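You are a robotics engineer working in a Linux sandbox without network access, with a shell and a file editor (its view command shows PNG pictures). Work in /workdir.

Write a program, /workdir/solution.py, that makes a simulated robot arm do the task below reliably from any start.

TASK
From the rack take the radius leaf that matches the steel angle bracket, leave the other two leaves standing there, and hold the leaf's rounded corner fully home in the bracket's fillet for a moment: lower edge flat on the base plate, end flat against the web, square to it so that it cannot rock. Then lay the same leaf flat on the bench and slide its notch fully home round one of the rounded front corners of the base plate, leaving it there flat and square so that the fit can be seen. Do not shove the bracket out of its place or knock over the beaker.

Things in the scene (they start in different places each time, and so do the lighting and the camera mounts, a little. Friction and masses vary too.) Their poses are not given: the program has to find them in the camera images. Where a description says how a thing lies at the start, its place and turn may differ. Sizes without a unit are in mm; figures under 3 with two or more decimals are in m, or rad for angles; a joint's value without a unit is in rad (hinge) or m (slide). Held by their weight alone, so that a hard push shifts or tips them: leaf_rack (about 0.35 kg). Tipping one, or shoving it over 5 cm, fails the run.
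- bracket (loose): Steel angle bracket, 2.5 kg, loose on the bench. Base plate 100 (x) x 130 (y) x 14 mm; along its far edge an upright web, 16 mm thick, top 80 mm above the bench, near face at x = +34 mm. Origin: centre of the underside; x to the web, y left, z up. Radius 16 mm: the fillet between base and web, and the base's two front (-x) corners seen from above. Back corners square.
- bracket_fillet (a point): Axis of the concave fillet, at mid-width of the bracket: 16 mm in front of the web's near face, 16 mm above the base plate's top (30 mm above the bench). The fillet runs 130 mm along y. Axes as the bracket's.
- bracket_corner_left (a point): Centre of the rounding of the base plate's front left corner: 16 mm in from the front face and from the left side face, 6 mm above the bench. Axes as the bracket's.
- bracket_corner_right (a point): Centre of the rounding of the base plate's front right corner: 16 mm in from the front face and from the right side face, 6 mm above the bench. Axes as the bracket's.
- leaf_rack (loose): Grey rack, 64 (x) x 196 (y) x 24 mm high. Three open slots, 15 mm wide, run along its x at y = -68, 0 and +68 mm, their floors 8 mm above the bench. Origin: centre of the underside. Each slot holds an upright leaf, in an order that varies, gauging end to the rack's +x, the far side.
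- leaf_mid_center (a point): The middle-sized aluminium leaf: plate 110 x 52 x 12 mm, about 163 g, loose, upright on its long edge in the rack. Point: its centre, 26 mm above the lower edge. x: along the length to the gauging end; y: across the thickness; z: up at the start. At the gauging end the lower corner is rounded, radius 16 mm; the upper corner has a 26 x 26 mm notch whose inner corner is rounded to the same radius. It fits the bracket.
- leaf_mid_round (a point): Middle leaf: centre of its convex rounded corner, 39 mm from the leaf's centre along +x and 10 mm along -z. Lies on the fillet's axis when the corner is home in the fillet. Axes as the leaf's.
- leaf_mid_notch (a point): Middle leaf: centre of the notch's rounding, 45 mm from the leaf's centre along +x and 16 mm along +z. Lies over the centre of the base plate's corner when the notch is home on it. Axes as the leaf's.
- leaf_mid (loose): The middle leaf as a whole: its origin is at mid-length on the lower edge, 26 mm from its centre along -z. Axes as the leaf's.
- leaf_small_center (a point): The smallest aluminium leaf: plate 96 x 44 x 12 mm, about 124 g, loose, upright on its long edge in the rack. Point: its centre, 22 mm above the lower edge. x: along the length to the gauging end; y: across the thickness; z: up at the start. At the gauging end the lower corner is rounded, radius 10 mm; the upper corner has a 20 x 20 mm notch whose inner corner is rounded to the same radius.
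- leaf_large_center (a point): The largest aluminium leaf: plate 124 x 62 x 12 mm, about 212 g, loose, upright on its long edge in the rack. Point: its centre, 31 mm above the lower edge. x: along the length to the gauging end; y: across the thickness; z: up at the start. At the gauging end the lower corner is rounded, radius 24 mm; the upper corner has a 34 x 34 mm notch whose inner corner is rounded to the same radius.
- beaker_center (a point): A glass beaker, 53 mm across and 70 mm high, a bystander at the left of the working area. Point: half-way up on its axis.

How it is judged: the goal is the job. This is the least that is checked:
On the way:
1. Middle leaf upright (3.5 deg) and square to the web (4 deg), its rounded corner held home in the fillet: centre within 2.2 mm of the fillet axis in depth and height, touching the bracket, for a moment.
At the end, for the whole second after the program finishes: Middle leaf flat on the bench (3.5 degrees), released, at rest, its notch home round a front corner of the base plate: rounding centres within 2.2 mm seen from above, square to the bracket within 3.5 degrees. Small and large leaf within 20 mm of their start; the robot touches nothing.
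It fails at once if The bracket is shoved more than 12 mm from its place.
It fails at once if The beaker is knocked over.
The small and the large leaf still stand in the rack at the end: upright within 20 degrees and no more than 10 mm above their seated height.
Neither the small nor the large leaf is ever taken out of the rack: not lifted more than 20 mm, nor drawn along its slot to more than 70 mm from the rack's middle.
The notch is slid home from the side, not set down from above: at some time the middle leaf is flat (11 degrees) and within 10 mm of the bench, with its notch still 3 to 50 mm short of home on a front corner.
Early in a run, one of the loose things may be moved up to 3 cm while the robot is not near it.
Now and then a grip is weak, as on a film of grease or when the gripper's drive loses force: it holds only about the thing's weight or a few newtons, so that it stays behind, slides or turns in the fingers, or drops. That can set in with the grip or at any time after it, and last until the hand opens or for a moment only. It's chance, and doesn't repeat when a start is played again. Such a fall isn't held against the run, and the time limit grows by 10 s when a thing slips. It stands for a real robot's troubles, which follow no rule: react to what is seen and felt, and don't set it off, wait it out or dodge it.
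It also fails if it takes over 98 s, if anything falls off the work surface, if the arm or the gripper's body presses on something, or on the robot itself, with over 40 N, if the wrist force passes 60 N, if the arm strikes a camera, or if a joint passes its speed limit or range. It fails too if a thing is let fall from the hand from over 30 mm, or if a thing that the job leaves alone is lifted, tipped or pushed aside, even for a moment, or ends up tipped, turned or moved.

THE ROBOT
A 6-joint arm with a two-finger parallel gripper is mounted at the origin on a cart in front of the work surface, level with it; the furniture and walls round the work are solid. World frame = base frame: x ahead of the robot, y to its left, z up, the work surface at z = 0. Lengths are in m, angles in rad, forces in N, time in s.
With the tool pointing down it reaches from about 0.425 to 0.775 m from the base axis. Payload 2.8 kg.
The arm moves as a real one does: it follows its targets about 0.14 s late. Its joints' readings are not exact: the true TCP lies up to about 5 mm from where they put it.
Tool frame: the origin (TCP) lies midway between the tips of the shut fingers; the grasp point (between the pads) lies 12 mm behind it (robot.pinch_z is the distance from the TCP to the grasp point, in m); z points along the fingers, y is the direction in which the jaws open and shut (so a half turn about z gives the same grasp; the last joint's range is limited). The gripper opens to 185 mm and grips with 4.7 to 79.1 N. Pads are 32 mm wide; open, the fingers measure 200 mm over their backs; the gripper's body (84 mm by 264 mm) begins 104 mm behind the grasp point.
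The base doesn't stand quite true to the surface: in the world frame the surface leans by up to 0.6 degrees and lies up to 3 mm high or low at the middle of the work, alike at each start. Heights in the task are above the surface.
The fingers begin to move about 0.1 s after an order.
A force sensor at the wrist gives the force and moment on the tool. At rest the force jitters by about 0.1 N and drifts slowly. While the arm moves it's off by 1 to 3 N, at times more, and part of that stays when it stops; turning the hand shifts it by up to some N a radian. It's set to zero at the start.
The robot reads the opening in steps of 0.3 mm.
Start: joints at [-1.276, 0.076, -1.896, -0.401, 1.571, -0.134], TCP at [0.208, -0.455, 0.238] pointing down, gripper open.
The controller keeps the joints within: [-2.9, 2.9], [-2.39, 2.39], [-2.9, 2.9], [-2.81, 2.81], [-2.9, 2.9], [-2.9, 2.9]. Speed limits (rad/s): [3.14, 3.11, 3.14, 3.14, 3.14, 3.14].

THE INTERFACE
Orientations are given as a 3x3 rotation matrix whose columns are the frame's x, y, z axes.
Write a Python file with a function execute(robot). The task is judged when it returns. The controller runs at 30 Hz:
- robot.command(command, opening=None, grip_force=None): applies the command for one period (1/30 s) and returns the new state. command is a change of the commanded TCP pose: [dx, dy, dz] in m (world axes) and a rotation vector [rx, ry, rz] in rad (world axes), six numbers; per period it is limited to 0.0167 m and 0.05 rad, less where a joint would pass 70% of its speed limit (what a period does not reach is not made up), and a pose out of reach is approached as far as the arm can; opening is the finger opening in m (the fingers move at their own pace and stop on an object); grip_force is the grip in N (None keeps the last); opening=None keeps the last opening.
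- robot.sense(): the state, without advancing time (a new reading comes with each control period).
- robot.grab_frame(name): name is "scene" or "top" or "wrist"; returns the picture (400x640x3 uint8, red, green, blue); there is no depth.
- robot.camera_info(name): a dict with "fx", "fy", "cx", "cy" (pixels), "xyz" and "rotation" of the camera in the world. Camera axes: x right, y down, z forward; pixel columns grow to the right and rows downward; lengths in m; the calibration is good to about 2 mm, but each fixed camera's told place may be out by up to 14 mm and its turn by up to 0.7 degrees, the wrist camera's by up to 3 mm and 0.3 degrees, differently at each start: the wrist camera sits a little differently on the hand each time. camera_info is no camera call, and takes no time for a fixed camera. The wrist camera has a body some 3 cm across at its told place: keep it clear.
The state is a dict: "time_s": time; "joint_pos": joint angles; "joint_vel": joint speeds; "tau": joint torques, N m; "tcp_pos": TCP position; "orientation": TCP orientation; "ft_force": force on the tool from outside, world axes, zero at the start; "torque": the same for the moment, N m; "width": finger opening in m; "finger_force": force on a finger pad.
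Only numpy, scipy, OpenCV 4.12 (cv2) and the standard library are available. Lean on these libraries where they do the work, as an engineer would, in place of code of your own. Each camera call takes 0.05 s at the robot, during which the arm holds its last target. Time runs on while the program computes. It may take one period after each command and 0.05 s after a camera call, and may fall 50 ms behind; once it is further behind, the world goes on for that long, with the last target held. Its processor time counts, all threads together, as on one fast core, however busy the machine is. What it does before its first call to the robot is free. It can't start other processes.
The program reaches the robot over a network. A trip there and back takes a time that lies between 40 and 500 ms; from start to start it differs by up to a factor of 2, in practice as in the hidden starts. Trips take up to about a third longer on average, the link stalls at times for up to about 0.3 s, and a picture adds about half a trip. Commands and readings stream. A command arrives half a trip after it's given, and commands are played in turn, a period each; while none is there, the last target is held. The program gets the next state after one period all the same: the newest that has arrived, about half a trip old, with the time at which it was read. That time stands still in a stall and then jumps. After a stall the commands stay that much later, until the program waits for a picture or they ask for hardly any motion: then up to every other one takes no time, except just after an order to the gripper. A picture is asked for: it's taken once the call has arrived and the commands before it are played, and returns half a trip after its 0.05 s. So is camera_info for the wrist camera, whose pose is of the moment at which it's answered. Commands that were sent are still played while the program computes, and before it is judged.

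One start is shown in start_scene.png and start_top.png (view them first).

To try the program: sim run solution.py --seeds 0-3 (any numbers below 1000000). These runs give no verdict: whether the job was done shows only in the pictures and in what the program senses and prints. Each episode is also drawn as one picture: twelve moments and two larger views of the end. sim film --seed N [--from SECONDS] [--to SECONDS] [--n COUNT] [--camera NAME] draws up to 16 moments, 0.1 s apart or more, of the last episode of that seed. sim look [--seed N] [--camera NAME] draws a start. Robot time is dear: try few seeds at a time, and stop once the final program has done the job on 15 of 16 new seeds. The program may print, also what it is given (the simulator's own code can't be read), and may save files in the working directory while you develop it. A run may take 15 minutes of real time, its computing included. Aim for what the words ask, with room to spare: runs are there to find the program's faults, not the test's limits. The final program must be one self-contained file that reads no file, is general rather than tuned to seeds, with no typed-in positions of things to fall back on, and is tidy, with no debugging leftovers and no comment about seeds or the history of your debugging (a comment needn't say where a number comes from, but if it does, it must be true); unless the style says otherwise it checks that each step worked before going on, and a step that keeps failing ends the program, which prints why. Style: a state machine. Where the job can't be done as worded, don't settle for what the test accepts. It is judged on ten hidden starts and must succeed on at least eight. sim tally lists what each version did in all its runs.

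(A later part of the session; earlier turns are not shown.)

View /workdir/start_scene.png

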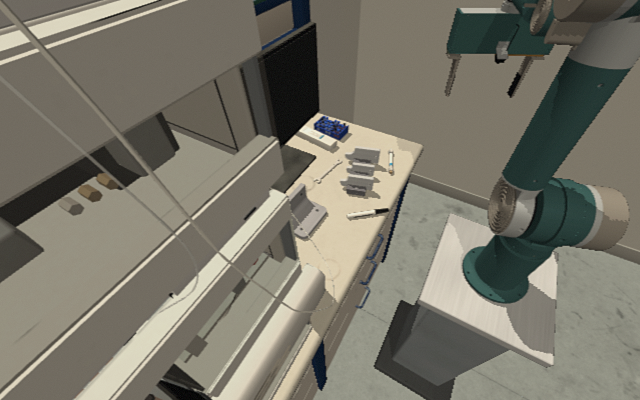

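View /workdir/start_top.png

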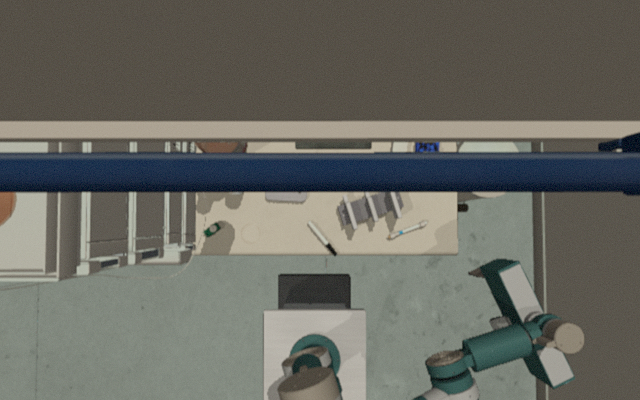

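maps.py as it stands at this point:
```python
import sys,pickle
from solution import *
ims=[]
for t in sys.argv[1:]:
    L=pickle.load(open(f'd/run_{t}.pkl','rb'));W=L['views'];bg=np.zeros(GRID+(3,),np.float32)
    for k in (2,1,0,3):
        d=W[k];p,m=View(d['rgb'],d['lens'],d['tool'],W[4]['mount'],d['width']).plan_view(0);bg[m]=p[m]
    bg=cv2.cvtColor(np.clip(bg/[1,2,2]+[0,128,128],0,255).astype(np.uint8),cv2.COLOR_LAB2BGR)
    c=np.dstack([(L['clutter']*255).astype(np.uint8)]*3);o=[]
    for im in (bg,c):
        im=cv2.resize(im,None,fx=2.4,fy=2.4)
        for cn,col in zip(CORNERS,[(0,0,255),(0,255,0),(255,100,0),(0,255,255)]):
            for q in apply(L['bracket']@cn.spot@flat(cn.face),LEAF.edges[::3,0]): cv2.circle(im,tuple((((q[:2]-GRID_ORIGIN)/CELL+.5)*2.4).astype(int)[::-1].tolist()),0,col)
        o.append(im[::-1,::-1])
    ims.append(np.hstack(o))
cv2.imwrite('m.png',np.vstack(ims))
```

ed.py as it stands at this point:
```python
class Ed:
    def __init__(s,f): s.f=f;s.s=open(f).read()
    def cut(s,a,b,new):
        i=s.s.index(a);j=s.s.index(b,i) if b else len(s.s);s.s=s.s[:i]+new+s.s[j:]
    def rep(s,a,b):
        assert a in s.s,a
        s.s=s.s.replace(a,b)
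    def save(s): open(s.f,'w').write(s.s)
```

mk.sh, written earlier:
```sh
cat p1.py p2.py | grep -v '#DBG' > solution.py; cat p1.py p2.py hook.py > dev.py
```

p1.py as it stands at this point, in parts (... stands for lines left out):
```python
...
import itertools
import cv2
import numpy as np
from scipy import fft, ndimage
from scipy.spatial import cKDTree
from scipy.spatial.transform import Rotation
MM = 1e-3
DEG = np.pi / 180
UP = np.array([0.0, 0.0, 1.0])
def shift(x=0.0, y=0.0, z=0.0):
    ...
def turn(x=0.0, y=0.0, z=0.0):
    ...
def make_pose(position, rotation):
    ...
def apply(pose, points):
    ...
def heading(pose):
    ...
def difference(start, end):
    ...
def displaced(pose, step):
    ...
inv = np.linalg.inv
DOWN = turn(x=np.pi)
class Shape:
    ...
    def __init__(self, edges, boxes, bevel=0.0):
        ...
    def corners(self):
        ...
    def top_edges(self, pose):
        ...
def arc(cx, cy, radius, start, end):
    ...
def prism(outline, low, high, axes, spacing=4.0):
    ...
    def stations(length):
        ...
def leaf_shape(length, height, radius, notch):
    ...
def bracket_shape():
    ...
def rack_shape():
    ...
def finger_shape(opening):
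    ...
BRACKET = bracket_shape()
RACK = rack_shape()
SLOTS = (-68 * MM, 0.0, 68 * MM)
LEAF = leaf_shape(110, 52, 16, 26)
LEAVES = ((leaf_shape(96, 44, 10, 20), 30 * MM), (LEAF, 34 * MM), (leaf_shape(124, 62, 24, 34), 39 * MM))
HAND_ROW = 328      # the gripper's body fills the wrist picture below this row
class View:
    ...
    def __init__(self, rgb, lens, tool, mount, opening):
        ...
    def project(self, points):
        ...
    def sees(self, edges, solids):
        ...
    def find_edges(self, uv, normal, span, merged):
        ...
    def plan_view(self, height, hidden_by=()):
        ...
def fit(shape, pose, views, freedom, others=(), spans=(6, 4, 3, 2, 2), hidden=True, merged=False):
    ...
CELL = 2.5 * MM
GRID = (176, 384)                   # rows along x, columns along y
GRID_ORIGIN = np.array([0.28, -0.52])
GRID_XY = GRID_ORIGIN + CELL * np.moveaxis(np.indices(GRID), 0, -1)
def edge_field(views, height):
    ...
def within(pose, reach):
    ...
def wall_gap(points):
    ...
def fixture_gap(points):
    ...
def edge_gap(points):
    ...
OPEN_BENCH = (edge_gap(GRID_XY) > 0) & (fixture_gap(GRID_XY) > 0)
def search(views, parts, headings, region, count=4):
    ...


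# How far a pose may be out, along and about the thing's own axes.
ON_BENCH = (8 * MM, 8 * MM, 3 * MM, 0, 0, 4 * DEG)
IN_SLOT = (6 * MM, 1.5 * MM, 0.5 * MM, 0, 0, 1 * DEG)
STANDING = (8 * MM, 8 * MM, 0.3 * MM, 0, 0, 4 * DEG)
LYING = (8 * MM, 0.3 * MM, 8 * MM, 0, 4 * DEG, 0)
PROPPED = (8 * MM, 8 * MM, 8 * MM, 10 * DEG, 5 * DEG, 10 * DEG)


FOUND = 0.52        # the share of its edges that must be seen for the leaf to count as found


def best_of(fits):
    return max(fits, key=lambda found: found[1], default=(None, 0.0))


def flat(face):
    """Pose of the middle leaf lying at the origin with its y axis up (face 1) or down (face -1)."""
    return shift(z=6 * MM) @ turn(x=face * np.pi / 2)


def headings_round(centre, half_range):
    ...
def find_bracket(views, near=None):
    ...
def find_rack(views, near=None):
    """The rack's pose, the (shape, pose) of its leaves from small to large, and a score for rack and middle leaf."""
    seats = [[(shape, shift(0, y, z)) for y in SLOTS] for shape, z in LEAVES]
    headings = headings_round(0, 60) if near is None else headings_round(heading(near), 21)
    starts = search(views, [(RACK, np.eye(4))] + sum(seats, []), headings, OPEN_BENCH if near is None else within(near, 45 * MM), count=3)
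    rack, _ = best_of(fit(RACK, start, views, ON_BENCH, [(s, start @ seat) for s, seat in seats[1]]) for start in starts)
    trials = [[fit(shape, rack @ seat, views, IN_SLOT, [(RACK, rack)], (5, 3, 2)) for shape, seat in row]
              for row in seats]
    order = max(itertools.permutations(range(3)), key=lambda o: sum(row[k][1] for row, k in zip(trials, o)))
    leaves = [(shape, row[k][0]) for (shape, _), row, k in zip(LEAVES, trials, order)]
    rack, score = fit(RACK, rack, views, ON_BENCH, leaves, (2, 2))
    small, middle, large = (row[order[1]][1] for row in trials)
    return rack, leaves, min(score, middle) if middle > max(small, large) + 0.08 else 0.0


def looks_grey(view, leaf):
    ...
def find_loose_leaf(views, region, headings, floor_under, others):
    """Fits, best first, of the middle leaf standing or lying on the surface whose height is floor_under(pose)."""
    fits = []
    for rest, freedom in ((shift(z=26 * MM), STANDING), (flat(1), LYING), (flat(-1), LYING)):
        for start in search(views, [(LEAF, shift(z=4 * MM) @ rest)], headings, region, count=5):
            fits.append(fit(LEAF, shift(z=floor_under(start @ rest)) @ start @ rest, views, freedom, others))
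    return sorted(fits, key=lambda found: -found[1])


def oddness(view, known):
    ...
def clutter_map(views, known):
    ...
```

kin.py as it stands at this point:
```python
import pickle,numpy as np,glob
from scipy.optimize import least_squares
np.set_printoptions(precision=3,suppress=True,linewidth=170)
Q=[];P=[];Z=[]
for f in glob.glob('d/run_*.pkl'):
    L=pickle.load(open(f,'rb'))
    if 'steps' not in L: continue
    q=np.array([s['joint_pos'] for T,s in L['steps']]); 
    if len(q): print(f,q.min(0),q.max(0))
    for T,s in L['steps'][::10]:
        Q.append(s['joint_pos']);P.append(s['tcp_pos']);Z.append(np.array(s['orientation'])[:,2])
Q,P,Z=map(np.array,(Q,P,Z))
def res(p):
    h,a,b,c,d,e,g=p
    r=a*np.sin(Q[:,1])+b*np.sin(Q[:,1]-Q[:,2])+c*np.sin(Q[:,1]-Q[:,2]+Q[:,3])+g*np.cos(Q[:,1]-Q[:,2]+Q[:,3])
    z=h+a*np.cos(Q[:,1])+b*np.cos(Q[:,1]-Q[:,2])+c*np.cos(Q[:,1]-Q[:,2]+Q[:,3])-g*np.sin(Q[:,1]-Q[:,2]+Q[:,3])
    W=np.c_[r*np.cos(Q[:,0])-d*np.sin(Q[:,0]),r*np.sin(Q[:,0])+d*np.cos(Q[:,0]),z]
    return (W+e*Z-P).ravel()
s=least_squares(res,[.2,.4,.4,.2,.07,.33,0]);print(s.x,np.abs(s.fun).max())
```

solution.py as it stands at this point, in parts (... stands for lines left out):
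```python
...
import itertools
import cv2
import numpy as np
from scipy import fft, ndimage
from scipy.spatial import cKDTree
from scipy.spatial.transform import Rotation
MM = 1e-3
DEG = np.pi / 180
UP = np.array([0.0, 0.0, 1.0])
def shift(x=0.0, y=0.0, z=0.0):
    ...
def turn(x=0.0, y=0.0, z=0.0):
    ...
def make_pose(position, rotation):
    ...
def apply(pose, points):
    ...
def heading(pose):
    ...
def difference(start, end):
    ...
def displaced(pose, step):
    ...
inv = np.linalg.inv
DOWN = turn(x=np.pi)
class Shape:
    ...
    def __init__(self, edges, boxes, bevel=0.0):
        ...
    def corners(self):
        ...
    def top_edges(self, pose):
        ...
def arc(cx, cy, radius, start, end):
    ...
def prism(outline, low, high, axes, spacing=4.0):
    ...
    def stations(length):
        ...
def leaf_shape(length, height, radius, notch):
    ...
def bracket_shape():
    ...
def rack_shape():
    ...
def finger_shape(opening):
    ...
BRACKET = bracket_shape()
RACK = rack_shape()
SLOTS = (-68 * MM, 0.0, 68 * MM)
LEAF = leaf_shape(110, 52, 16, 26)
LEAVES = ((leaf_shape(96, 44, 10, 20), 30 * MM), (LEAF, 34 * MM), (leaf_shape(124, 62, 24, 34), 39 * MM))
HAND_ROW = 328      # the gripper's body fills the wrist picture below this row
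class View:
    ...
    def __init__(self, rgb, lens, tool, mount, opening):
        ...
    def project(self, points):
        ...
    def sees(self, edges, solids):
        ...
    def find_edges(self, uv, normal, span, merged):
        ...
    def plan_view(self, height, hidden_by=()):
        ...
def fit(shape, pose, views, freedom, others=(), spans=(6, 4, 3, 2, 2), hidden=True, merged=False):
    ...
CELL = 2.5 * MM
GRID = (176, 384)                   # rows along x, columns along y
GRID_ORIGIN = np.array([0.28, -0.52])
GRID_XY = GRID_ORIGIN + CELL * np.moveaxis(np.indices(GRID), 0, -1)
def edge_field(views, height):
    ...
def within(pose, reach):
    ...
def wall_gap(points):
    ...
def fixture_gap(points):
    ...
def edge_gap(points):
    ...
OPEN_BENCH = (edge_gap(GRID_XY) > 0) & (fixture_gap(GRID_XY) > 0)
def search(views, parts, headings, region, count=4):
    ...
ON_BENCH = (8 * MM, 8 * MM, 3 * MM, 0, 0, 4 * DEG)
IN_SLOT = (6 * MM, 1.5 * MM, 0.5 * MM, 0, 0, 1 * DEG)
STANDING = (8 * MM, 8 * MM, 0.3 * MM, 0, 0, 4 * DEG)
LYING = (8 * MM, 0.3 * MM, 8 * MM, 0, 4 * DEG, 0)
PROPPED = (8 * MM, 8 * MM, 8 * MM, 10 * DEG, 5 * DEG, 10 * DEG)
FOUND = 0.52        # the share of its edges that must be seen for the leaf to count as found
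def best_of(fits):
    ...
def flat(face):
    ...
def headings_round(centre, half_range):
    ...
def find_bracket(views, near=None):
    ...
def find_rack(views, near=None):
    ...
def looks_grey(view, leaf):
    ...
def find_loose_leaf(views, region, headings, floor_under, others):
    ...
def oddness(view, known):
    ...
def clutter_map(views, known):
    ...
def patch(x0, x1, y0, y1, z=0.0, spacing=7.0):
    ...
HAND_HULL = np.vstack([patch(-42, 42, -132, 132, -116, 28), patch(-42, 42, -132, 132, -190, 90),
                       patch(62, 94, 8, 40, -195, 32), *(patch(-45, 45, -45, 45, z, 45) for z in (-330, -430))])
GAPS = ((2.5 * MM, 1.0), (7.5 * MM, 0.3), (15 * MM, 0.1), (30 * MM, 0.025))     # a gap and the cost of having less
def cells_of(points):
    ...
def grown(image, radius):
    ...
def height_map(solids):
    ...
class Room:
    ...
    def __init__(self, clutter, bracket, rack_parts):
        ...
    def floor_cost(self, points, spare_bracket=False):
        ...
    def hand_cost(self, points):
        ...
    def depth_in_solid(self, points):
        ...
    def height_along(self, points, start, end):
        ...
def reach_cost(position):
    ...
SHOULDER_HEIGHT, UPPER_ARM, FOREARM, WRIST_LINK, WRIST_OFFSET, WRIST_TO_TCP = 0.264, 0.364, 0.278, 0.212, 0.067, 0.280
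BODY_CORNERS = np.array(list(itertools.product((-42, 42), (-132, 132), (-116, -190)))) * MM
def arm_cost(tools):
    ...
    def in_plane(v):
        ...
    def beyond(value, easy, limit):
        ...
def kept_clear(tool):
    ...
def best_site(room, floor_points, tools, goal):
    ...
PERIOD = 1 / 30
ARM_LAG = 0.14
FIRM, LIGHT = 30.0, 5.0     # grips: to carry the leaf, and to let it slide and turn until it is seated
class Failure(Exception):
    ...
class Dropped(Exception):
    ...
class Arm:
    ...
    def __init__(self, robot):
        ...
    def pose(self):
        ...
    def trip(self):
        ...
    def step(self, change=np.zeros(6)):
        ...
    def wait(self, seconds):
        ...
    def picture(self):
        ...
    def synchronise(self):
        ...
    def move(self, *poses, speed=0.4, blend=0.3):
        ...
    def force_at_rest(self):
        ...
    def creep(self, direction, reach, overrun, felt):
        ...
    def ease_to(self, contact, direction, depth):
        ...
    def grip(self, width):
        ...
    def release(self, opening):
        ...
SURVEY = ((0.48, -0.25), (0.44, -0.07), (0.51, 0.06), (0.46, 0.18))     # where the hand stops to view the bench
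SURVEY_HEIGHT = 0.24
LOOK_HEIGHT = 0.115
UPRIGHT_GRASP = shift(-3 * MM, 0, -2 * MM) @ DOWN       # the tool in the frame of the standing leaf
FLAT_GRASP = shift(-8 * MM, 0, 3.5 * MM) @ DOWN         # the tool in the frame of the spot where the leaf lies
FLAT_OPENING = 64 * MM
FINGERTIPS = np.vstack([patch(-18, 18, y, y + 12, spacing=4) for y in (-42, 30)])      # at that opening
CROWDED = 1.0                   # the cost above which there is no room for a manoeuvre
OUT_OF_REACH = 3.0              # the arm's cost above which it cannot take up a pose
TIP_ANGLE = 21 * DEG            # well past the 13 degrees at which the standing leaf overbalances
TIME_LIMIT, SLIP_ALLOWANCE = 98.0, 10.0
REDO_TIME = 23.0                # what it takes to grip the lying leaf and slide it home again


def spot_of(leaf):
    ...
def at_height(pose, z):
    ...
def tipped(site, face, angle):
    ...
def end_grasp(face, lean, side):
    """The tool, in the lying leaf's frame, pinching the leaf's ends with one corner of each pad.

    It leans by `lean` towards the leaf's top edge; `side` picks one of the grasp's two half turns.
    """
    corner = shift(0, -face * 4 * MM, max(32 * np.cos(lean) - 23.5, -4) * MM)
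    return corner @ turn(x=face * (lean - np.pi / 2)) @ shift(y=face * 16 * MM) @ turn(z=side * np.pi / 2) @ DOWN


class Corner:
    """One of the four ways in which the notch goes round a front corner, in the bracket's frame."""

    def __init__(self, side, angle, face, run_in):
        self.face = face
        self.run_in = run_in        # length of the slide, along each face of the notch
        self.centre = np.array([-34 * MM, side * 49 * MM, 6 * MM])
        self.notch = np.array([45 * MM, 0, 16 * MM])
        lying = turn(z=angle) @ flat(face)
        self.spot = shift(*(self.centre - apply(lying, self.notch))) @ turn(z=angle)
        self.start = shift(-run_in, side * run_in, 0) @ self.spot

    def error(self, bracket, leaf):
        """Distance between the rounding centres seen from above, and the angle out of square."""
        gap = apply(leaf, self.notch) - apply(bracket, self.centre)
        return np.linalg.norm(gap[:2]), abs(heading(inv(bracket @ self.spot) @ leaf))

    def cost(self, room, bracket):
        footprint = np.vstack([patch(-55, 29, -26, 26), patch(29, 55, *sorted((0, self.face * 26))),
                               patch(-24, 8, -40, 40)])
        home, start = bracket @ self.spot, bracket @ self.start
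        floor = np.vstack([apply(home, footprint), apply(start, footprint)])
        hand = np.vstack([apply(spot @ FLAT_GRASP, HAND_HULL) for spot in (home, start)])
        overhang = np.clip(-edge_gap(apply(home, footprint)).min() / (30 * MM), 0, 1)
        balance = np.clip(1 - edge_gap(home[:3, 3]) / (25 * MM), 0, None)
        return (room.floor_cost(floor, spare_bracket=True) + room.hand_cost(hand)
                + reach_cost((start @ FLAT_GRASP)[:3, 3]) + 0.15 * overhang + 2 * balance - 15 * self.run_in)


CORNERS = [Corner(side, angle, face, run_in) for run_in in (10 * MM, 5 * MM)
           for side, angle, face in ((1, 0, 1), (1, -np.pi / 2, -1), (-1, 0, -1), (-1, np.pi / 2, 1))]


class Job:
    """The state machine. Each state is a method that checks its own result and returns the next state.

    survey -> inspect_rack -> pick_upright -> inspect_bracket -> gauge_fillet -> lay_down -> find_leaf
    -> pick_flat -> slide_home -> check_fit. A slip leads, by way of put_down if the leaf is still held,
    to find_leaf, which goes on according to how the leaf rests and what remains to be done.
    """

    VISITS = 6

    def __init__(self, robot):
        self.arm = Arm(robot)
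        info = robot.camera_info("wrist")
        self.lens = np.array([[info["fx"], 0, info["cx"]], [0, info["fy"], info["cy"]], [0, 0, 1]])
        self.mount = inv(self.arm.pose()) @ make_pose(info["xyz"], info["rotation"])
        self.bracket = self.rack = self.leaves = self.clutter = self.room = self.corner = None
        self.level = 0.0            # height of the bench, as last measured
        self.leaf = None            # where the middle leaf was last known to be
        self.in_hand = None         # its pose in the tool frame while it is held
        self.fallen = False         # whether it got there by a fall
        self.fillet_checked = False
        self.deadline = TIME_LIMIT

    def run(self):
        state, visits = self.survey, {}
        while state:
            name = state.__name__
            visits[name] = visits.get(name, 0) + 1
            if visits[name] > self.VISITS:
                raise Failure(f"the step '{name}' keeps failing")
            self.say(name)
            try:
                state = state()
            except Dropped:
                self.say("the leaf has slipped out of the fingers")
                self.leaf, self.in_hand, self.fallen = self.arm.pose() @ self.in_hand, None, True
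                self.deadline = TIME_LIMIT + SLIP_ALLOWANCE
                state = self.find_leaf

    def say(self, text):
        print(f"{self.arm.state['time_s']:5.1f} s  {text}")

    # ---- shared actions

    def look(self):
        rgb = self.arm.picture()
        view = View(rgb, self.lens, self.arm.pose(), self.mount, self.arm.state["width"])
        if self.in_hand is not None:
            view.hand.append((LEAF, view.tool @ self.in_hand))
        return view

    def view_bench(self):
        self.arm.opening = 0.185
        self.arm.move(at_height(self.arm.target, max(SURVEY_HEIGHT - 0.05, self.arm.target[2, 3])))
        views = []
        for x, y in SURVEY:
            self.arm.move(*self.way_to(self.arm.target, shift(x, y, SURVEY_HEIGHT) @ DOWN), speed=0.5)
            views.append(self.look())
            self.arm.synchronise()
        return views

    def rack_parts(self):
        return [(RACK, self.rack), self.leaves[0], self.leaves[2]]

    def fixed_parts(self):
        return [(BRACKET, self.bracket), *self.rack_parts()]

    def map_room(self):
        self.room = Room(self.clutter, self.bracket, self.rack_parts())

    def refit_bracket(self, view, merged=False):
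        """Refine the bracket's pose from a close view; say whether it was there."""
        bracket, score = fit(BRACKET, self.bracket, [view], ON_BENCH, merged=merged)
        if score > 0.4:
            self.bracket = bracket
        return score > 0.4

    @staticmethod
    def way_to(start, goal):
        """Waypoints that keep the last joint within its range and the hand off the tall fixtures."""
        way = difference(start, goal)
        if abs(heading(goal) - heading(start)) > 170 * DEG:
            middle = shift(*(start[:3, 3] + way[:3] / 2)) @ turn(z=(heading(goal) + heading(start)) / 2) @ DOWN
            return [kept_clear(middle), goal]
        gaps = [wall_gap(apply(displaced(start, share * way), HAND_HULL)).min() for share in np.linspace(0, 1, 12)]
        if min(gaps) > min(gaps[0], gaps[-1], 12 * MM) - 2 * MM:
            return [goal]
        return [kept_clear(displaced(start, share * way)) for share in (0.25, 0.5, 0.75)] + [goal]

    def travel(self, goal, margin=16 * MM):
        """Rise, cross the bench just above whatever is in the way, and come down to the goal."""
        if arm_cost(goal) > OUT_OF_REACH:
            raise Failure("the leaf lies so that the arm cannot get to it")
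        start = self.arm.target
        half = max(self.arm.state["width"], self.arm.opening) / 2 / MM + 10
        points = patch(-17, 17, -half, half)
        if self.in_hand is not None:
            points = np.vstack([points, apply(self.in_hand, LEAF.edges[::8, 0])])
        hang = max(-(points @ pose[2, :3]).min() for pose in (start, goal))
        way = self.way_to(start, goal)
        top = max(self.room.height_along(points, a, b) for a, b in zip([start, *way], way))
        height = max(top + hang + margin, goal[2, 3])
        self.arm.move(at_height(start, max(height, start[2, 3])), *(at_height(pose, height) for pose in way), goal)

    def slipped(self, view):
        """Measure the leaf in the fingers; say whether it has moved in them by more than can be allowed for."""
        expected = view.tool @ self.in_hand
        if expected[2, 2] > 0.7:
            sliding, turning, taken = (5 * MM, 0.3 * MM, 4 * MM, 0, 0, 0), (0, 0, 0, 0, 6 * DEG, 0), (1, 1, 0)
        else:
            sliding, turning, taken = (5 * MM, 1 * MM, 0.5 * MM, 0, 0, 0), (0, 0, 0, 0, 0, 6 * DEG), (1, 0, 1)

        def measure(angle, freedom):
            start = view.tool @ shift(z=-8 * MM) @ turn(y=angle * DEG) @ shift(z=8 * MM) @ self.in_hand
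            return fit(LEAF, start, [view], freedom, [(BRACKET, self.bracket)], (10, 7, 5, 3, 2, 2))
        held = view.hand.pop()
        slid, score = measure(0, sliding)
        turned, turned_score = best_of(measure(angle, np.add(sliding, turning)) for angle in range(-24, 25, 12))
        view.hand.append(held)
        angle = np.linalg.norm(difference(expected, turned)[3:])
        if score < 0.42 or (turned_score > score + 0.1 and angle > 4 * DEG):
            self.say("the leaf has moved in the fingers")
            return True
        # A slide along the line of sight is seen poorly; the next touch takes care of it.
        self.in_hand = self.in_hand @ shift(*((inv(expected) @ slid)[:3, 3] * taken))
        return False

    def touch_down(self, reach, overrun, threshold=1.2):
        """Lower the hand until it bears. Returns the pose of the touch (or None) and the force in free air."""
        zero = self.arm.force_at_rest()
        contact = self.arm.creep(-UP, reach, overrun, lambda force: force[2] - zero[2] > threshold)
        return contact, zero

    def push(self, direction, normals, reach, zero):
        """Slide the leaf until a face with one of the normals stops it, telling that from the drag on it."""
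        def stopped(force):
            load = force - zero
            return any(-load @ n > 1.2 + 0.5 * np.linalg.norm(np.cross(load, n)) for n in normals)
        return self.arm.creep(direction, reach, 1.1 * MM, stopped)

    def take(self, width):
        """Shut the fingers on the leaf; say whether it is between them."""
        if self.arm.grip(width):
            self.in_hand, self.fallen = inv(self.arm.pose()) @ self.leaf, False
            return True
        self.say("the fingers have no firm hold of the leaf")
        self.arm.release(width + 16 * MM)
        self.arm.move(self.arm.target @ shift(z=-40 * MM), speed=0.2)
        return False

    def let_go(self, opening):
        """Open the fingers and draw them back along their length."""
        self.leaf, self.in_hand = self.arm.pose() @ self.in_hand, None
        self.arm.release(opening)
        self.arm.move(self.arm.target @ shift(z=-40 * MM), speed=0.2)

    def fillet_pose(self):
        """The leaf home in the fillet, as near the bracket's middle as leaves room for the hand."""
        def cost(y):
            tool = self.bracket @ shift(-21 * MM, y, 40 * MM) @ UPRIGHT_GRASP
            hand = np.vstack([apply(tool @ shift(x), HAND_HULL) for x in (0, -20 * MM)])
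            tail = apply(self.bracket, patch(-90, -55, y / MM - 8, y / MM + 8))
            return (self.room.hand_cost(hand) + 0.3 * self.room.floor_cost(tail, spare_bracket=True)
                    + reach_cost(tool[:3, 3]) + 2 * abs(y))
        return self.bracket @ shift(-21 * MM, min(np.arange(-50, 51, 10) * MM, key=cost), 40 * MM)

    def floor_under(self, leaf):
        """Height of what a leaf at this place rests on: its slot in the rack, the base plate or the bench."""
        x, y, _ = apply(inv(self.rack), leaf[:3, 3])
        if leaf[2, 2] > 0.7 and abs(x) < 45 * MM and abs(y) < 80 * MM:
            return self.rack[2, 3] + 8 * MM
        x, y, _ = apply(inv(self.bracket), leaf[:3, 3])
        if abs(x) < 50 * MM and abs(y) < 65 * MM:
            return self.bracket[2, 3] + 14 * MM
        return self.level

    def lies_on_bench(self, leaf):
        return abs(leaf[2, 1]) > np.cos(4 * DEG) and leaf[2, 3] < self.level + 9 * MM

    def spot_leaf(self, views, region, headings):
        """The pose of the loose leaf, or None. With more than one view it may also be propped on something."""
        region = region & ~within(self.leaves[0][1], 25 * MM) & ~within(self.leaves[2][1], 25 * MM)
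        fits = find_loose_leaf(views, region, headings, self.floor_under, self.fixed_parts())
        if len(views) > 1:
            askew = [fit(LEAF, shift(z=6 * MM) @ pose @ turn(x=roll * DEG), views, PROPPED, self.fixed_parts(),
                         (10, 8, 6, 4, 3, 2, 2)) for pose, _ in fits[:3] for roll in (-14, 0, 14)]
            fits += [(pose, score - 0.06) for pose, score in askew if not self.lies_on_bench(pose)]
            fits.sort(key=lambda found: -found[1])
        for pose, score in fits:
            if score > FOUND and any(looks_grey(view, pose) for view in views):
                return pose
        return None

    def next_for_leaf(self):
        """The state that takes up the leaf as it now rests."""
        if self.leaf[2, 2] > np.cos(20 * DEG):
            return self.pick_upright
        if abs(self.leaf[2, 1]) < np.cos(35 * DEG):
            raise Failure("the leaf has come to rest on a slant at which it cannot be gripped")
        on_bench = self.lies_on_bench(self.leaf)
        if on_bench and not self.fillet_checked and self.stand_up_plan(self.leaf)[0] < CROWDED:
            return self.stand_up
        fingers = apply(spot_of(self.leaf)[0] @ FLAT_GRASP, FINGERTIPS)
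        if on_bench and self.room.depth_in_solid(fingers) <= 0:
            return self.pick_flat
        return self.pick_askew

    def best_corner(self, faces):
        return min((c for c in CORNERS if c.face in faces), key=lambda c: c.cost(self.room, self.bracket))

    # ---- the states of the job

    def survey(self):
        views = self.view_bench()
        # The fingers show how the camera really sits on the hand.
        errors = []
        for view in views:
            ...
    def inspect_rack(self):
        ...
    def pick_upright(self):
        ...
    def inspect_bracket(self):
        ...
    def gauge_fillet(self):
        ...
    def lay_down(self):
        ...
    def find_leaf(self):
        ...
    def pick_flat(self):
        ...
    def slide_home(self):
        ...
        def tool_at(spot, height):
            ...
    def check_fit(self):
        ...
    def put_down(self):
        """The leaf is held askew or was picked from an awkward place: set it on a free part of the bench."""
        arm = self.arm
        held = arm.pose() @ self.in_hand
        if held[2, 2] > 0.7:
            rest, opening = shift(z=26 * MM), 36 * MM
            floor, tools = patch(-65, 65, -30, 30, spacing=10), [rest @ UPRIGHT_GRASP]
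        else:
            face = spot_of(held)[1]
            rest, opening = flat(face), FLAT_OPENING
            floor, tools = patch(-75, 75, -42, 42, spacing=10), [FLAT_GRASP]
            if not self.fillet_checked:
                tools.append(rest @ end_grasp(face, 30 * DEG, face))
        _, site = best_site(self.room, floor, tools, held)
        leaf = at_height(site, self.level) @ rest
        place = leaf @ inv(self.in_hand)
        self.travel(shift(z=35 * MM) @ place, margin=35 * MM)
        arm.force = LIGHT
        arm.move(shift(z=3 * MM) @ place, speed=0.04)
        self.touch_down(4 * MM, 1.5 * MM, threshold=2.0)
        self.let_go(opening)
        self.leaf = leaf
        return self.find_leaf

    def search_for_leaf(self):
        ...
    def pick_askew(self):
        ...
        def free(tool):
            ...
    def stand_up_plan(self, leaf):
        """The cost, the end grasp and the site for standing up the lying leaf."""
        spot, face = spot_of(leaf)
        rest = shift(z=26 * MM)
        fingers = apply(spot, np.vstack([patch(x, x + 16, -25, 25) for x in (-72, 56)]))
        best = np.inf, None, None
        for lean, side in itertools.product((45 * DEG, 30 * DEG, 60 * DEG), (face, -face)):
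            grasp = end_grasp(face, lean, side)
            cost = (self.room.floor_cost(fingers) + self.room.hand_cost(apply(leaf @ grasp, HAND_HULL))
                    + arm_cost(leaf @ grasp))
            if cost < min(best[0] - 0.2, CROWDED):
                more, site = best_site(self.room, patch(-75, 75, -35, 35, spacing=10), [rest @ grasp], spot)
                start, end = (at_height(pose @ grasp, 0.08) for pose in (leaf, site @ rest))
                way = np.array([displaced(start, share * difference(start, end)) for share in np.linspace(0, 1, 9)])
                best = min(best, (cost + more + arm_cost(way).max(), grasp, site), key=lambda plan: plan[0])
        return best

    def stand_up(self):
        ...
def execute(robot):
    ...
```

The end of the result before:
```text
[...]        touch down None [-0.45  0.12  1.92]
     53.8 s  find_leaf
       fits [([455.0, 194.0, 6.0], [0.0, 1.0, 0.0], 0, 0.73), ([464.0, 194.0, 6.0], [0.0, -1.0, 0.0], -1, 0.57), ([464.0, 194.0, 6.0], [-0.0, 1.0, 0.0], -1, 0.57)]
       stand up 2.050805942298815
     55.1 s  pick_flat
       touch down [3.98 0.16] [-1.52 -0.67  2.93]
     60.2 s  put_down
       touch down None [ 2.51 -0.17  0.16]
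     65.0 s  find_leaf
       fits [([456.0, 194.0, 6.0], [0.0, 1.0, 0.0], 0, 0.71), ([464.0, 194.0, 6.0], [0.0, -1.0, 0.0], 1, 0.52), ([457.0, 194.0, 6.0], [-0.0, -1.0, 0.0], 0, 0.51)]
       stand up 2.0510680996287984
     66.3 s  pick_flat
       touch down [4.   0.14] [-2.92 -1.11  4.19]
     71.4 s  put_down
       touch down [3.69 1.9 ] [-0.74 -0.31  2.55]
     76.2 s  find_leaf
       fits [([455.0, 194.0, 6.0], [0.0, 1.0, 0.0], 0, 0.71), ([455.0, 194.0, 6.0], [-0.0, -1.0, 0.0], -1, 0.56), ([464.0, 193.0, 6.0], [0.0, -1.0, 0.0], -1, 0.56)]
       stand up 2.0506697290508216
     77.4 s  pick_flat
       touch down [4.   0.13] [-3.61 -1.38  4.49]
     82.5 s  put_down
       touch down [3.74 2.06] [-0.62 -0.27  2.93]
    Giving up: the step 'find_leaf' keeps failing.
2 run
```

```bash
cd /workdir && cat > su.py <<'E'
import pickle,sys,numpy as np,itertools
from solution import *
np.set_printoptions(precision=2,suppress=True)
L=pickle.load(open('d/run_389045.pkl','rb'))
rack=L['rack']
room=Room(L['clutter'],L['bracket'],[(RACK,rack),(LEAVES[0][0],rack@shift(0,0,.03)),(LEAVES[2][0],rack@shift(0,.068,.039))])
leaf=shift(.455,.194)@flat(1)
spot,face=spot_of(leaf); rest=shift(z=.026)
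fingers = apply(spot, np.vstack([patch(x, x + 16, -25, 25) for x in (-72, 56)]))
for lean, side in itertools.product((45 * DEG, 30 * DEG, 60 * DEG), (face, -face)):
    grasp = end_grasp(face, lean, side)
    more, site = best_site(room, patch(-75, 75, -35, 35, spacing=10), [rest @ grasp], spot)
    start, end = (at_height(pose @ grasp, 0.08) for pose in (leaf, site @ rest))
    way = np.array([displaced(start, share * difference(start, end)) for share in np.linspace(0, 1, 9)])
    print(round(lean/DEG),side,(leaf@grasp)[:3,2],room.floor_cost(fingers), room.hand_cost(apply(leaf @ grasp, HAND_HULL)),arm_cost(leaf @ grasp).round(2),'|',round(more,2),site[:2,3],round(heading(site)/DEG),arm_cost(way))
E
python3 su.py; python3 maps.py 389045
```

View /workdir/m.png

```text
45 1 [ 0.    0.71 -0.71] 0.0 2.0 0.0 | 1.2 [0.59 0.16] 75 [0.   0.   0.   0.   0.   0.   0.   0.   0.41]
45 -1 [-0.    0.71 -0.71] 0.0 2.0 0.0 | 0.86 [0.59 0.16] 75 [0.   0.   0.   0.   0.   0.   0.   0.   0.07]
30 1 [ 0.    0.5  -0.87] 0.0 0.05 0.0 | 2.0 [0.46 0.19] 0 [0. 0. 0. 0. 0. 0. 0. 0. 0.]
30 -1 [-0.    0.5  -0.87] 0.0 0.05 0.0 | 2.0 [0.46 0.19] 0 [0. 0. 0. 0. 0. 0. 0. 0. 0.]
60 1 [ 0.    0.87 -0.5 ] 0.0 2.0 0.0 | 0.24 [0.56 0.18] 75 [0. 0. 0. 0. 0. 0. 0. 0. 0.]
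60 -1 [-0.    0.87 -0.5 ] 0.0 2.0 0.0 | 0.17 [0.56 0.19] 90 [0. 0. 0. 0. 0. 0. 0. 0. 0.]
```

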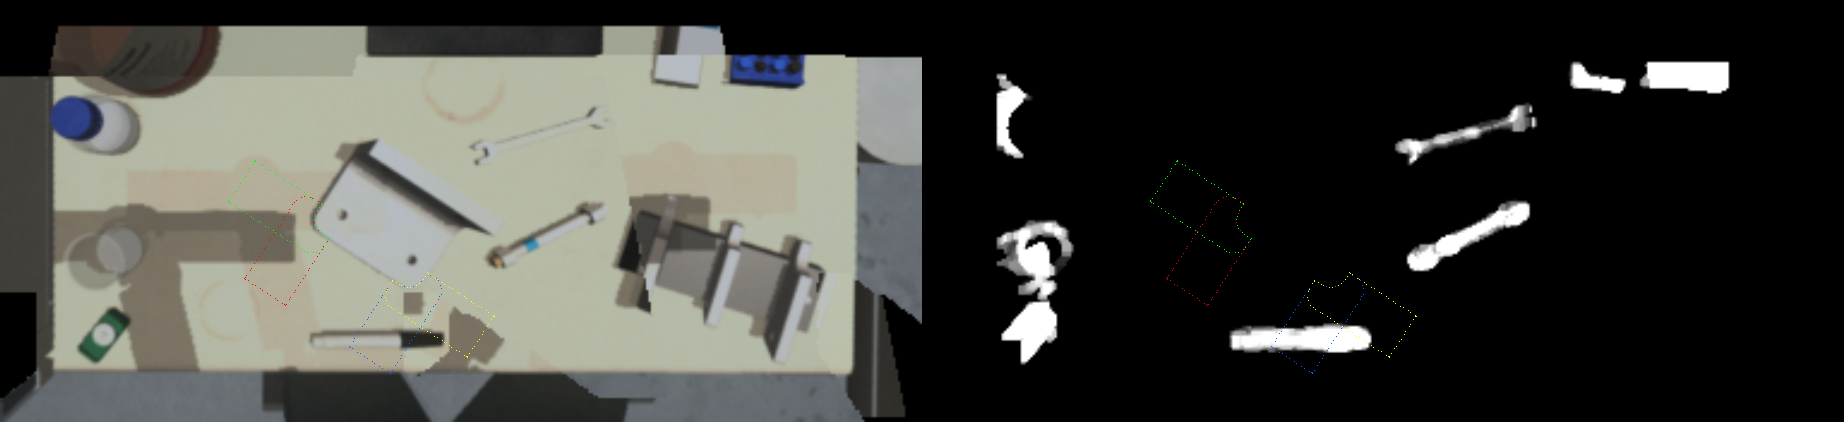

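```bash
cd /workdir && python3 - <<'E'
from ed import Ed
e=Ed('p2.py')
s=open('p2.py').read()
a=s.index('        if held[2, 2] > 0.7:\n            rest, opening'); b=s.index('        leaf = at_height(site, self.level) @ rest\n')
e.rep(s[a:b],'''        if held[2, 2] > 0.7:
            rest, opening = STANDING_LEAF, 36 * MM
            _, site = best_site(self.room, STANDING_ROOM, [rest @ UPRIGHT_GRASP], held)
        else:
            face = spot_of(held)[1]
            rest, opening = flat(face), FLAT_OPENING

            def turning_plan(lean):
                grasp = end_grasp(face, lean, -face)
                cost, site = best_site(self.room, LYING_ROOM, [FLAT_GRASP, rest @ grasp], held)
                return cost + best_site(self.room, STANDING_ROOM, [STANDING_LEAF @ grasp], site)[0], site
            if self.fillet_checked:
                _, site = best_site(self.room, LYING_ROOM, [FLAT_GRASP], held)
            else:
                _, site = min(map(turning_plan, LEANS), key=lambda plan: plan[0])
''')
e.rep('''        rest = shift(z=26 * MM)
        fingers =''','''        fingers =''')
e.rep('itertools.product((45 * DEG, 30 * DEG, 60 * DEG), (face, -face))','itertools.product(LEANS, (-face, face))')
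e.rep('best_site(self.room, patch(-75, 75, -35, 35, spacing=10), [rest @ grasp], spot)','best_site(self.room, STANDING_ROOM, [STANDING_LEAF @ grasp], spot)')
e.rep('(leaf, site @ rest))','(leaf, site))')
e.rep('''CROWDED = 1.0 ''','''STANDING_ROOM = patch(-75, 75, -35, 35, spacing=10)     # the bench needed to set the leaf down and grip it again
LYING_ROOM = patch(-75, 75, -42, 42, spacing=10)
LEANS = (45 * DEG, 30 * DEG, 60 * DEG)                  # of the hand, when it pinches a fallen leaf to stand it up
CROWDED = 1.0 ''')
e.rep('self.stand_up_plan(self.leaf)[0] < CROWDED','self.stand_up_plan(self.leaf)[0] < 1.5 * CROWDED')
e.save()
e=Ed('p1.py')
e.rep('''def flat(face):''','''STANDING_LEAF = shift(z=26 * MM)


def flat(face):''')
e.rep('((shift(z=26 * MM), STANDING)','((STANDING_LEAF, STANDING)')
e.rep('''PROPPED = (8 * MM, 8 * MM, 8 * MM, 10 * DEG, 5 * DEG, 10 * DEG)


FOUND''','''PROPPED = (8 * MM, 8 * MM, 8 * MM, 10 * DEG, 5 * DEG, 10 * DEG)
FOUND''')
e.rep('''    starts = search(views, [(RACK, np.eye(4))] + sum(seats, []), headings, OPEN_BENCH if near is None else within(near, 45 * MM), count=3)
    rack, _ = best_of(fit(RACK, start, views, ON_BENCH, [(s, start @ seat) for s, seat in seats[1]]) for start in starts)''',
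'''    region = OPEN_BENCH if near is None else within(near, 45 * MM)
    starts = search(views, [(RACK, np.eye(4))] + sum(seats, []), headings, region, count=3)
    rack, _ = best_of(fit(RACK, start, views, ON_BENCH, [(shape, start @ seat) for shape, seat in seats[1]])
                      for start in starts)''')
e.save()
E
sed -i 's/self.stand_up_plan(self.leaf)\[0\] < 1.5 \* CROWDED/self.stand_up_plan(self.leaf)[0] < CROWDED/' p2.py
sh mk.sh; sim run devA.py --seeds 15 | grep -v drawn
```

```text
seed 15: stopped at 67.18 s: the arm or the gripper's body pressed on something with over 40 N (gripper body/arm wrist3 on winchester_blue_c0) (67.18 s, 3.82 s of it while the program computed)
  peaks (forces smoothed over 0.04 s; joint_speed as a share of its limit): {'wrist_N': 42.04, 'joint_speed': 0.39}
  printed:
    tag 389045
      0.0 s  survey
        [490.41  35.55  -2.99] -33.0 0.74 [ 439.86 -311.39   -2.69] 0.73 trip 0.24
      6.9 s  inspect_rack
        [ 439.47 -313.49   -1.64] 0.79 [ 418.88 -378.06   32.61]
     10.6 s  pick_upright
     12.8 s  inspect_bracket
     12.8 s  lay_down
        corners [-0.15, -0.1, 3.98, 2.44, -0.07, -0.02, 3.93, 2.36]
       site [455. 218.   0.] 0.0 0.04
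       touch down [ 5.68 27.  ] [-0.92  0.07  2.69]
     21.0 s  find_leaf
       fits [([455.0, 195.0, 6.0], [0.0, 1.0, 0.0], 1, 0.73), ([455.0, 194.0, 6.0], [0.0, -1.0, 0.0], 0, 0.56), ([464.0, 195.0, 6.0], [0.0, -1.0, 0.0], -1, 0.55)]
       stand up 2.0513696887055235
     22.4 s  pick_flat
       touch down [3.88 0.15] [-2.3  -1.16  3.87]
     27.5 s  put_down
       touch down [-0.65  6.44] [-0.65 -0.02  3.44]
     31.7 s  find_leaf
       fits [([431.0, 218.0, 6.0], [0.0, 1.0, 0.0], 0, 0.77), ([430.0, 218.0, 6.0], [0.0, -1.0, 0.0], 0, 0.53), ([443.0, 218.0, 6.0], [0.0, 1.0, 0.0], 1, 0.52)]
       stand up 1.54591813967451
     33.5 s  pick_flat
       touch down [4.09 0.08] [-2.3  -1.39  3.63]
     39.6 s  put_down
       touch down [3.49 1.95] [-1.15 -0.28  3.84]
     44.5 s  find_leaf
       fits [([430.0, 218.0, 6.0], [0.0, 1.0, 0.0], 0, 0.78), ([430.0, 218.0, 6.0], [-0.0, -1.0, 0.0], 0, 0.54), ([439.0, 218.0, 6.0], [-0.0, -1.0, 0.0], 1, 0.51)]
       stand up 0.7862220075502915
     46.2 s  stand_up
       stand up 0.7862220075502915
       touch down [ 0.51 17.46] [-0.34  0.4   1.49]
       touch down [ 6.28 15.12] [0.04 0.41 1.47]
     63.1 s  find_leaf
       fits [([561.0, 193.0, 26.0], [0.0, 0.0, 1.0], 92, 0.72), ([561.0, 218.0, 26.0], [0.0, 0.0, 1.0], 90, 0.57), ([540.0, 178.0, 6.0], [-0.0, -1.0, 0.0], 92, 0.5)]
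     65.9 s  pick_upright
1 run
```

```bash
cd /workdir && python3 - <<'E'
from ed import Ed
e=Ed('p2.py')
e.rep('best_site(self.room, STANDING_ROOM, [STANDING_LEAF @ grasp], site)[0], site','self.standing_site(grasp, site)[0], site')
e.rep('best_site(self.room, STANDING_ROOM, [STANDING_LEAF @ grasp], spot)','self.standing_site(grasp, spot)')
e.rep('best_site(self.room, STANDING_ROOM, [rest @ UPRIGHT_GRASP], held)','self.standing_site(UPRIGHT_GRASP, held)')
e.rep('''    # ---- the states of the job
''','''    def standing_site(self, grasp, near):
        """The cost and the site for standing the leaf on the bench out of this grasp and gripping it anew."""
        return best_site(self.room, STANDING_ROOM, [STANDING_LEAF @ grasp, STANDING_LEAF @ UPRIGHT_GRASP], near)

    # ---- the states of the job
''')
e.rep('''        if arm_cost(goal) > OUT_OF_REACH:''','''        if arm_cost(goal) > OUT_OF_REACH or wall_gap(apply(goal, HAND_HULL)).min() < -10 * MM:''')
e.rep('"the leaf lies so that the arm cannot get to it"','"the hand cannot get to where it is needed"')
e.save()
E
sh mk.sh; python3 - <<'E'
import pickle,glob,numpy as np
import solution as S
for f in glob.glob('d/run_*.pkl'):
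    L=pickle.load(open(f,'rb'))
    g=[S.wall_gap(S.apply(T,S.HAND_HULL)).min() for T,s in L['steps']]
    print(f,round(min(g)*1e3))
E
sim run dev.py --seeds 17-20 | grep -v drawn
```

```text
d/run_410442.pkl -6
d/run_380976.pkl 48
d/run_377717.pkl 37
d/run_385167.pkl 50
d/run_379727.pkl 27
d/run_379673.pkl 24
d/run_404712.pkl 50
d/run_393402.pkl 50
d/run_381314.pkl 14
d/run_372502.pkl 2
d/run_389045.pkl -26
seed 17: ran (52.73 s, 1.31 s of it while the program computed)
  peaks (forces smoothed over 0.04 s; joint_speed as a share of its limit): {'wrist_N': 16.36, 'joint_speed': 0.32}
  printed:
    tag 397259
      0.0 s  survey
        [565.27  22.06  -2.53] -2.2 0.73 [ 522.84 -224.98   -2.35] 0.74 trip 0.24
      6.8 s  inspect_rack
        [ 522.37 -224.18   -0.08] 0.78 [ 514.17 -157.     33.97]
      9.5 s  pick_upright
     11.4 s  the fingers have no firm hold of the leaf
     12.1 s  find_leaf
       fits [([515.0, -157.0, 34.0], [0.0, 0.0, 1.0], 9, 0.76), ([494.0, -193.0, 6.0], [-0.0, 1.0, 0.0], 6, 0.57), ([495.0, -193.0, 6.0], [-0.0, -1.0, 0.0], 6, 0.55)]
     13.4 s  pick_upright
     15.7 s  inspect_bracket
       in hand [-2.24 -0.15  0.49] 0.83 turned 3.2 0.81 29.9
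        [564.14  23.55   0.29] -2.2 0.8
     17.5 s  gauge_fillet
       in hand [-0.07 -0.14  0.28] 0.84 turned 0.1 0.84 29.9
       bracket [563.07  24.01   0.84] -2.2 0.72
       touch down [ 5.75 40.34] [-1.67  0.16  8.34]
       push 5.475481698627992 [2.58 0.52]
     26.0 s  held in the fillet with 6.1 N on the web and 6.8 N on the plate
       short -1.074664155835811 0.64
     26.5 s  lay_down
        corners [-0.15, -0.1, -0.15, 1.22, -0.07, -0.02, -0.07, 1.24]
       site [430. 167.   0.] 0.0 0.03
       touch down [ 7.59 24.88] [-1.18 -0.52  4.87]
     33.7 s  find_leaf
       fits [([431.0, 149.0, 6.0], [0.0, 1.0, 0.0], 0, 0.78), ([431.0, 149.0, 6.0], [-0.0, -1.0, 0.0], 0, 0.56), ([455.0, 149.0, 6.0], [-0.0, -1.0, 0.0], 0, 0.54)]
     35.1 s  pick_flat
       touch down [ 4.69 -0.43] [-2.18 -0.9   4.36]
     40.5 s  slide_home
        corners [-0.15, -0.1, -0.15, 1.22, -0.07, -0.02, -0.07, 1.24]
       in hand [-0.2   0.61 -0.26] 0.79 turned 0.5 0.8 30.0
       bracket [563.96  24.27   0.55] -2.1 0.83
       touch down [4.19 2.11] [-0.9  -0.12  3.96]
       push 1.9380367361522985 [ 0.43  1.93 -0.02]
       load [1.64 4.89 0.27]
       push 0.4263961810751518 [4.55 1.39]
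       load [5.51 2.94 0.96]
     50.6 s  check_fit
       bracket [564.36  24.23   0.53] -2.4 0.92
       score 0.73
     51.3 s  the notch is 0.4 mm from home and 0.5 degrees out of square
seed 18: ran (49.84 s, 1.18 s of it while the program computed)
  peaks (forces smoothed over 0.04 s; joint_speed as a share of its limit): {'wrist_N': 17.37, 'joint_speed': 0.48}
  printed:
    tag 377753
      0.0 s  survey
        [455.66 151.    -2.56] -13.5 0.64 [ 497.02 -159.66   -4.14] 0.63 trip 0.22
      6.8 s  inspect_rack
        [ 497.18 -160.89   -1.3 ] 0.71 [ 505.56 -228.11   32.8 ]
      9.8 s  pick_upright
     12.1 s  inspect_bracket
       in hand [-0.28  0.01  2.28] 0.67 turned 0.1 0.67 29.9
        [455.34 153.08   0.63] -13.6 0.76
     14.8 s  gauge_fillet
       in hand [-0.03 -0.01  2.17] 0.6 turned 0.0 0.6 29.9
       bracket [453.39 152.97   0.1 ] -13.5 0.71
       touch down [ 5.98 39.17] [-1.57 -0.41  7.81]
       push 5.796602586776142 [2.01 0.31]
     23.2 s  held in the fillet with 6.5 N on the web and 9.8 N on the plate
       short -0.9569910041288451 0.52
     23.7 s  lay_down
        corners [3.09, 5.5, 0.3, 0.01, 3.04, 5.49, 0.3, 0.04]
       site [580.  93.   0.] 0.0 0.19
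       touch down [ 7.19 25.21] [-0.22 -0.33  3.54]
     30.6 s  find_leaf
       fits [([582.0, 69.0, 7.0], [-0.0, 1.0, 0.0], 0, 0.67), ([582.0, 69.0, 7.0], [-0.0, -1.0, 0.0], 0, 0.51), ([597.0, 69.0, 7.0], [0.0, -1.0, 0.0], 0, 0.46)]
     32.2 s  pick_flat
       touch down [4.19 0.47] [-4.69 -0.66  5.68]
     37.2 s  slide_home
        corners [3.09, 5.5, 0.3, 0.01, 3.04, 5.49, 0.3, 0.04]
       in hand [-0.11  0.84 -0.45] 0.78 turned 0.8 0.8 30.0
       bracket [454.73 150.96  -0.26] -13.7 0.81
       touch down [5.16 0.24] [-1.01  0.07  4.35]
       push 3.020208605966194 [2.05 1.03 0.67]
       load [5.88 3.67 2.25]
     47.8 s  check_fit
       bracket [454.77 151.78  -1.03] -13.6 0.8
       score 0.66
     48.4 s  the notch is 0.2 mm from home and 0.1 degrees out of square
seed 19: ran (56.11 s, 1.18 s of it while the program computed)
  peaks (forces smoothed over 0.04 s; joint_speed as a share of its limit): {'wrist_N': 16.54, 'joint_speed': 0.34}
  printed:
    tag 389978
      0.0 s  survey
        [531.47   1.32  -3.74] -5.7 0.75 [ 409.2  -161.61   -6.5 ] 0.68 trip 0.29
      7.2 s  inspect_rack
        [ 409.52 -163.69   -1.75] 0.72 [ 415.31 -231.38   32.4 ]
     10.4 s  pick_upright
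     12.8 s  inspect_bracket
       in hand [-1.04 -0.07  1.78] 0.73 turned 0.3 0.73 29.9
        [530.49   2.11  -0.41] -5.6 0.77
     15.0 s  gauge_fillet
       in hand [ 0.04 -0.06  2.07] 0.75 turned 0.3 0.75 29.9
       bracket [528.93   2.32   0.24] -5.6 0.7
       touch down [ 5.87 39.25] [-1.82  0.12  9.76]
       push 5.978277839025284 [2.3  0.64]
     24.7 s  held in the fillet with 7.5 N on the web and 9.7 N on the plate
       short -0.861098658839133 0.69
     25.1 s  lay_down
        corners [1.82, 0.72, 3.3, 2.55, 1.77, 0.29, 3.04, 2.2]
       site [ 442. -332.    0.] -89.99999999999999 0.33
       touch down [ 8.56 22.48] [-0.94 -0.03  2.39]
     34.0 s  find_leaf
       fits [([465.0, -334.0, 6.0], [0.0, -1.0, 0.0], -90, 0.69), ([464.0, -334.0, 6.0], [0.0, 1.0, 0.0], -91, 0.52), ([465.0, -370.0, 6.0], [0.0, -1.0, 0.0], -90, 0.44)]
     35.5 s  pick_flat
       touch down [ 5.78 -2.24] [-3.5   2.76  4.66]
     42.0 s  slide_home
        corners [1.82, 0.72, 3.3, 2.55, 1.77, 0.29, 3.04, 2.2]
       in hand [-1.03 -0.53 -0.8 ] 0.8 turned 2.8 0.85 30.0
       bracket [529.93   4.    -0.96] -5.8 0.92
       touch down [3.07 1.72] [-0.84 -0.28  3.5 ]
       push 2.2672420168875993 [0.35 2.37 0.  ]
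       load [1.55 5.55 0.35]
       push 0.22478439819035786 [ 4.   -0.06]
       load [ 4.93  3.95 -0.63]
     53.9 s  check_fit
       bracket [530.03   2.29   0.45] -5.9 0.69
       score 0.77
     54.6 s  the notch is 0.7 mm from home and 0.2 degrees out of square
seed 20: ran (52.59 s, 1.12 s of it while the program computed)
  peaks (forces smoothed over 0.04 s; joint_speed as a share of its limit): {'wrist_N': 17.85, 'joint_speed': 0.42}
  printed:
    tag 411153
      0.0 s  survey
        [443.48 175.64  -3.72] 35.8 0.74 [ 434.04 -213.43   -4.64] 0.69 trip 0.32
      7.3 s  inspect_rack
        [ 433.54 -213.23   -1.81] 0.76 [ 401.95 -153.21   32.36]
     10.3 s  pick_upright
     12.7 s  inspect_bracket
       in hand [-0.2  -0.05  0.54] 0.69 turned 2.5 0.72 29.9
        [443.39 175.67  -1.01] 36.1 0.7
     15.1 s  gauge_fillet
       in hand [-1.25 -0.06  0.68] 0.66 turned 0.2 0.65 29.9
       bracket [442.06 175.56  -1.57] 35.9 0.69
       touch down [ 4.19 39.25] [-2.24 -0.6   8.94]
       push 5.539936353789122 [1.7 0.3]
     24.6 s  held in the fillet with 7.0 N on the web and 10.1 N on the plate
       short -0.47821518611400693 0.57
     25.1 s  lay_down
        corners [1.8, 1.18, 2.39, 0.97, 1.83, 1.25, 2.3, 1.02]
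       site [442. -20.   0.] 75.0 0.08
       touch down [ 8.76 23.52] [-1.58  0.69  3.04]
     33.3 s  find_leaf
       fits [([468.0, -28.0, 5.0], [0.0, 1.0, 0.0], 75, 0.74), ([471.0, -28.0, 5.0], [-0.0, -1.0, 0.0], 74, 0.45), ([474.0, -17.0, 5.0], [0.0, 1.0, 0.0], 75, 0.45)]
     34.9 s  pick_flat
       touch down [ 3.65 -0.68] [-4.78  0.6   4.88]
     40.5 s  slide_home
        corners [1.8, 1.18, 2.39, 0.97, 1.83, 1.25, 2.3, 1.02]
       in hand [ 2.56  0.91 -0.79] 0.56 turned 1.5 0.64 30.0
       bracket [442.83 175.04  -1.4 ] 36.4 0.65
       touch down [1.46 2.93] [-0.95 -0.38  5.63]
       push 3.376484122521355 [ 0.36  1.74 -0.06]
       load [3.68 5.98 0.6 ]
     50.3 s  check_fit
       bracket [443.38 175.32  -1.95] 36.2 0.63
       score 0.64
     51.1 s  the notch is 0.9 mm from home and 0.3 degrees out of square
4 run
```

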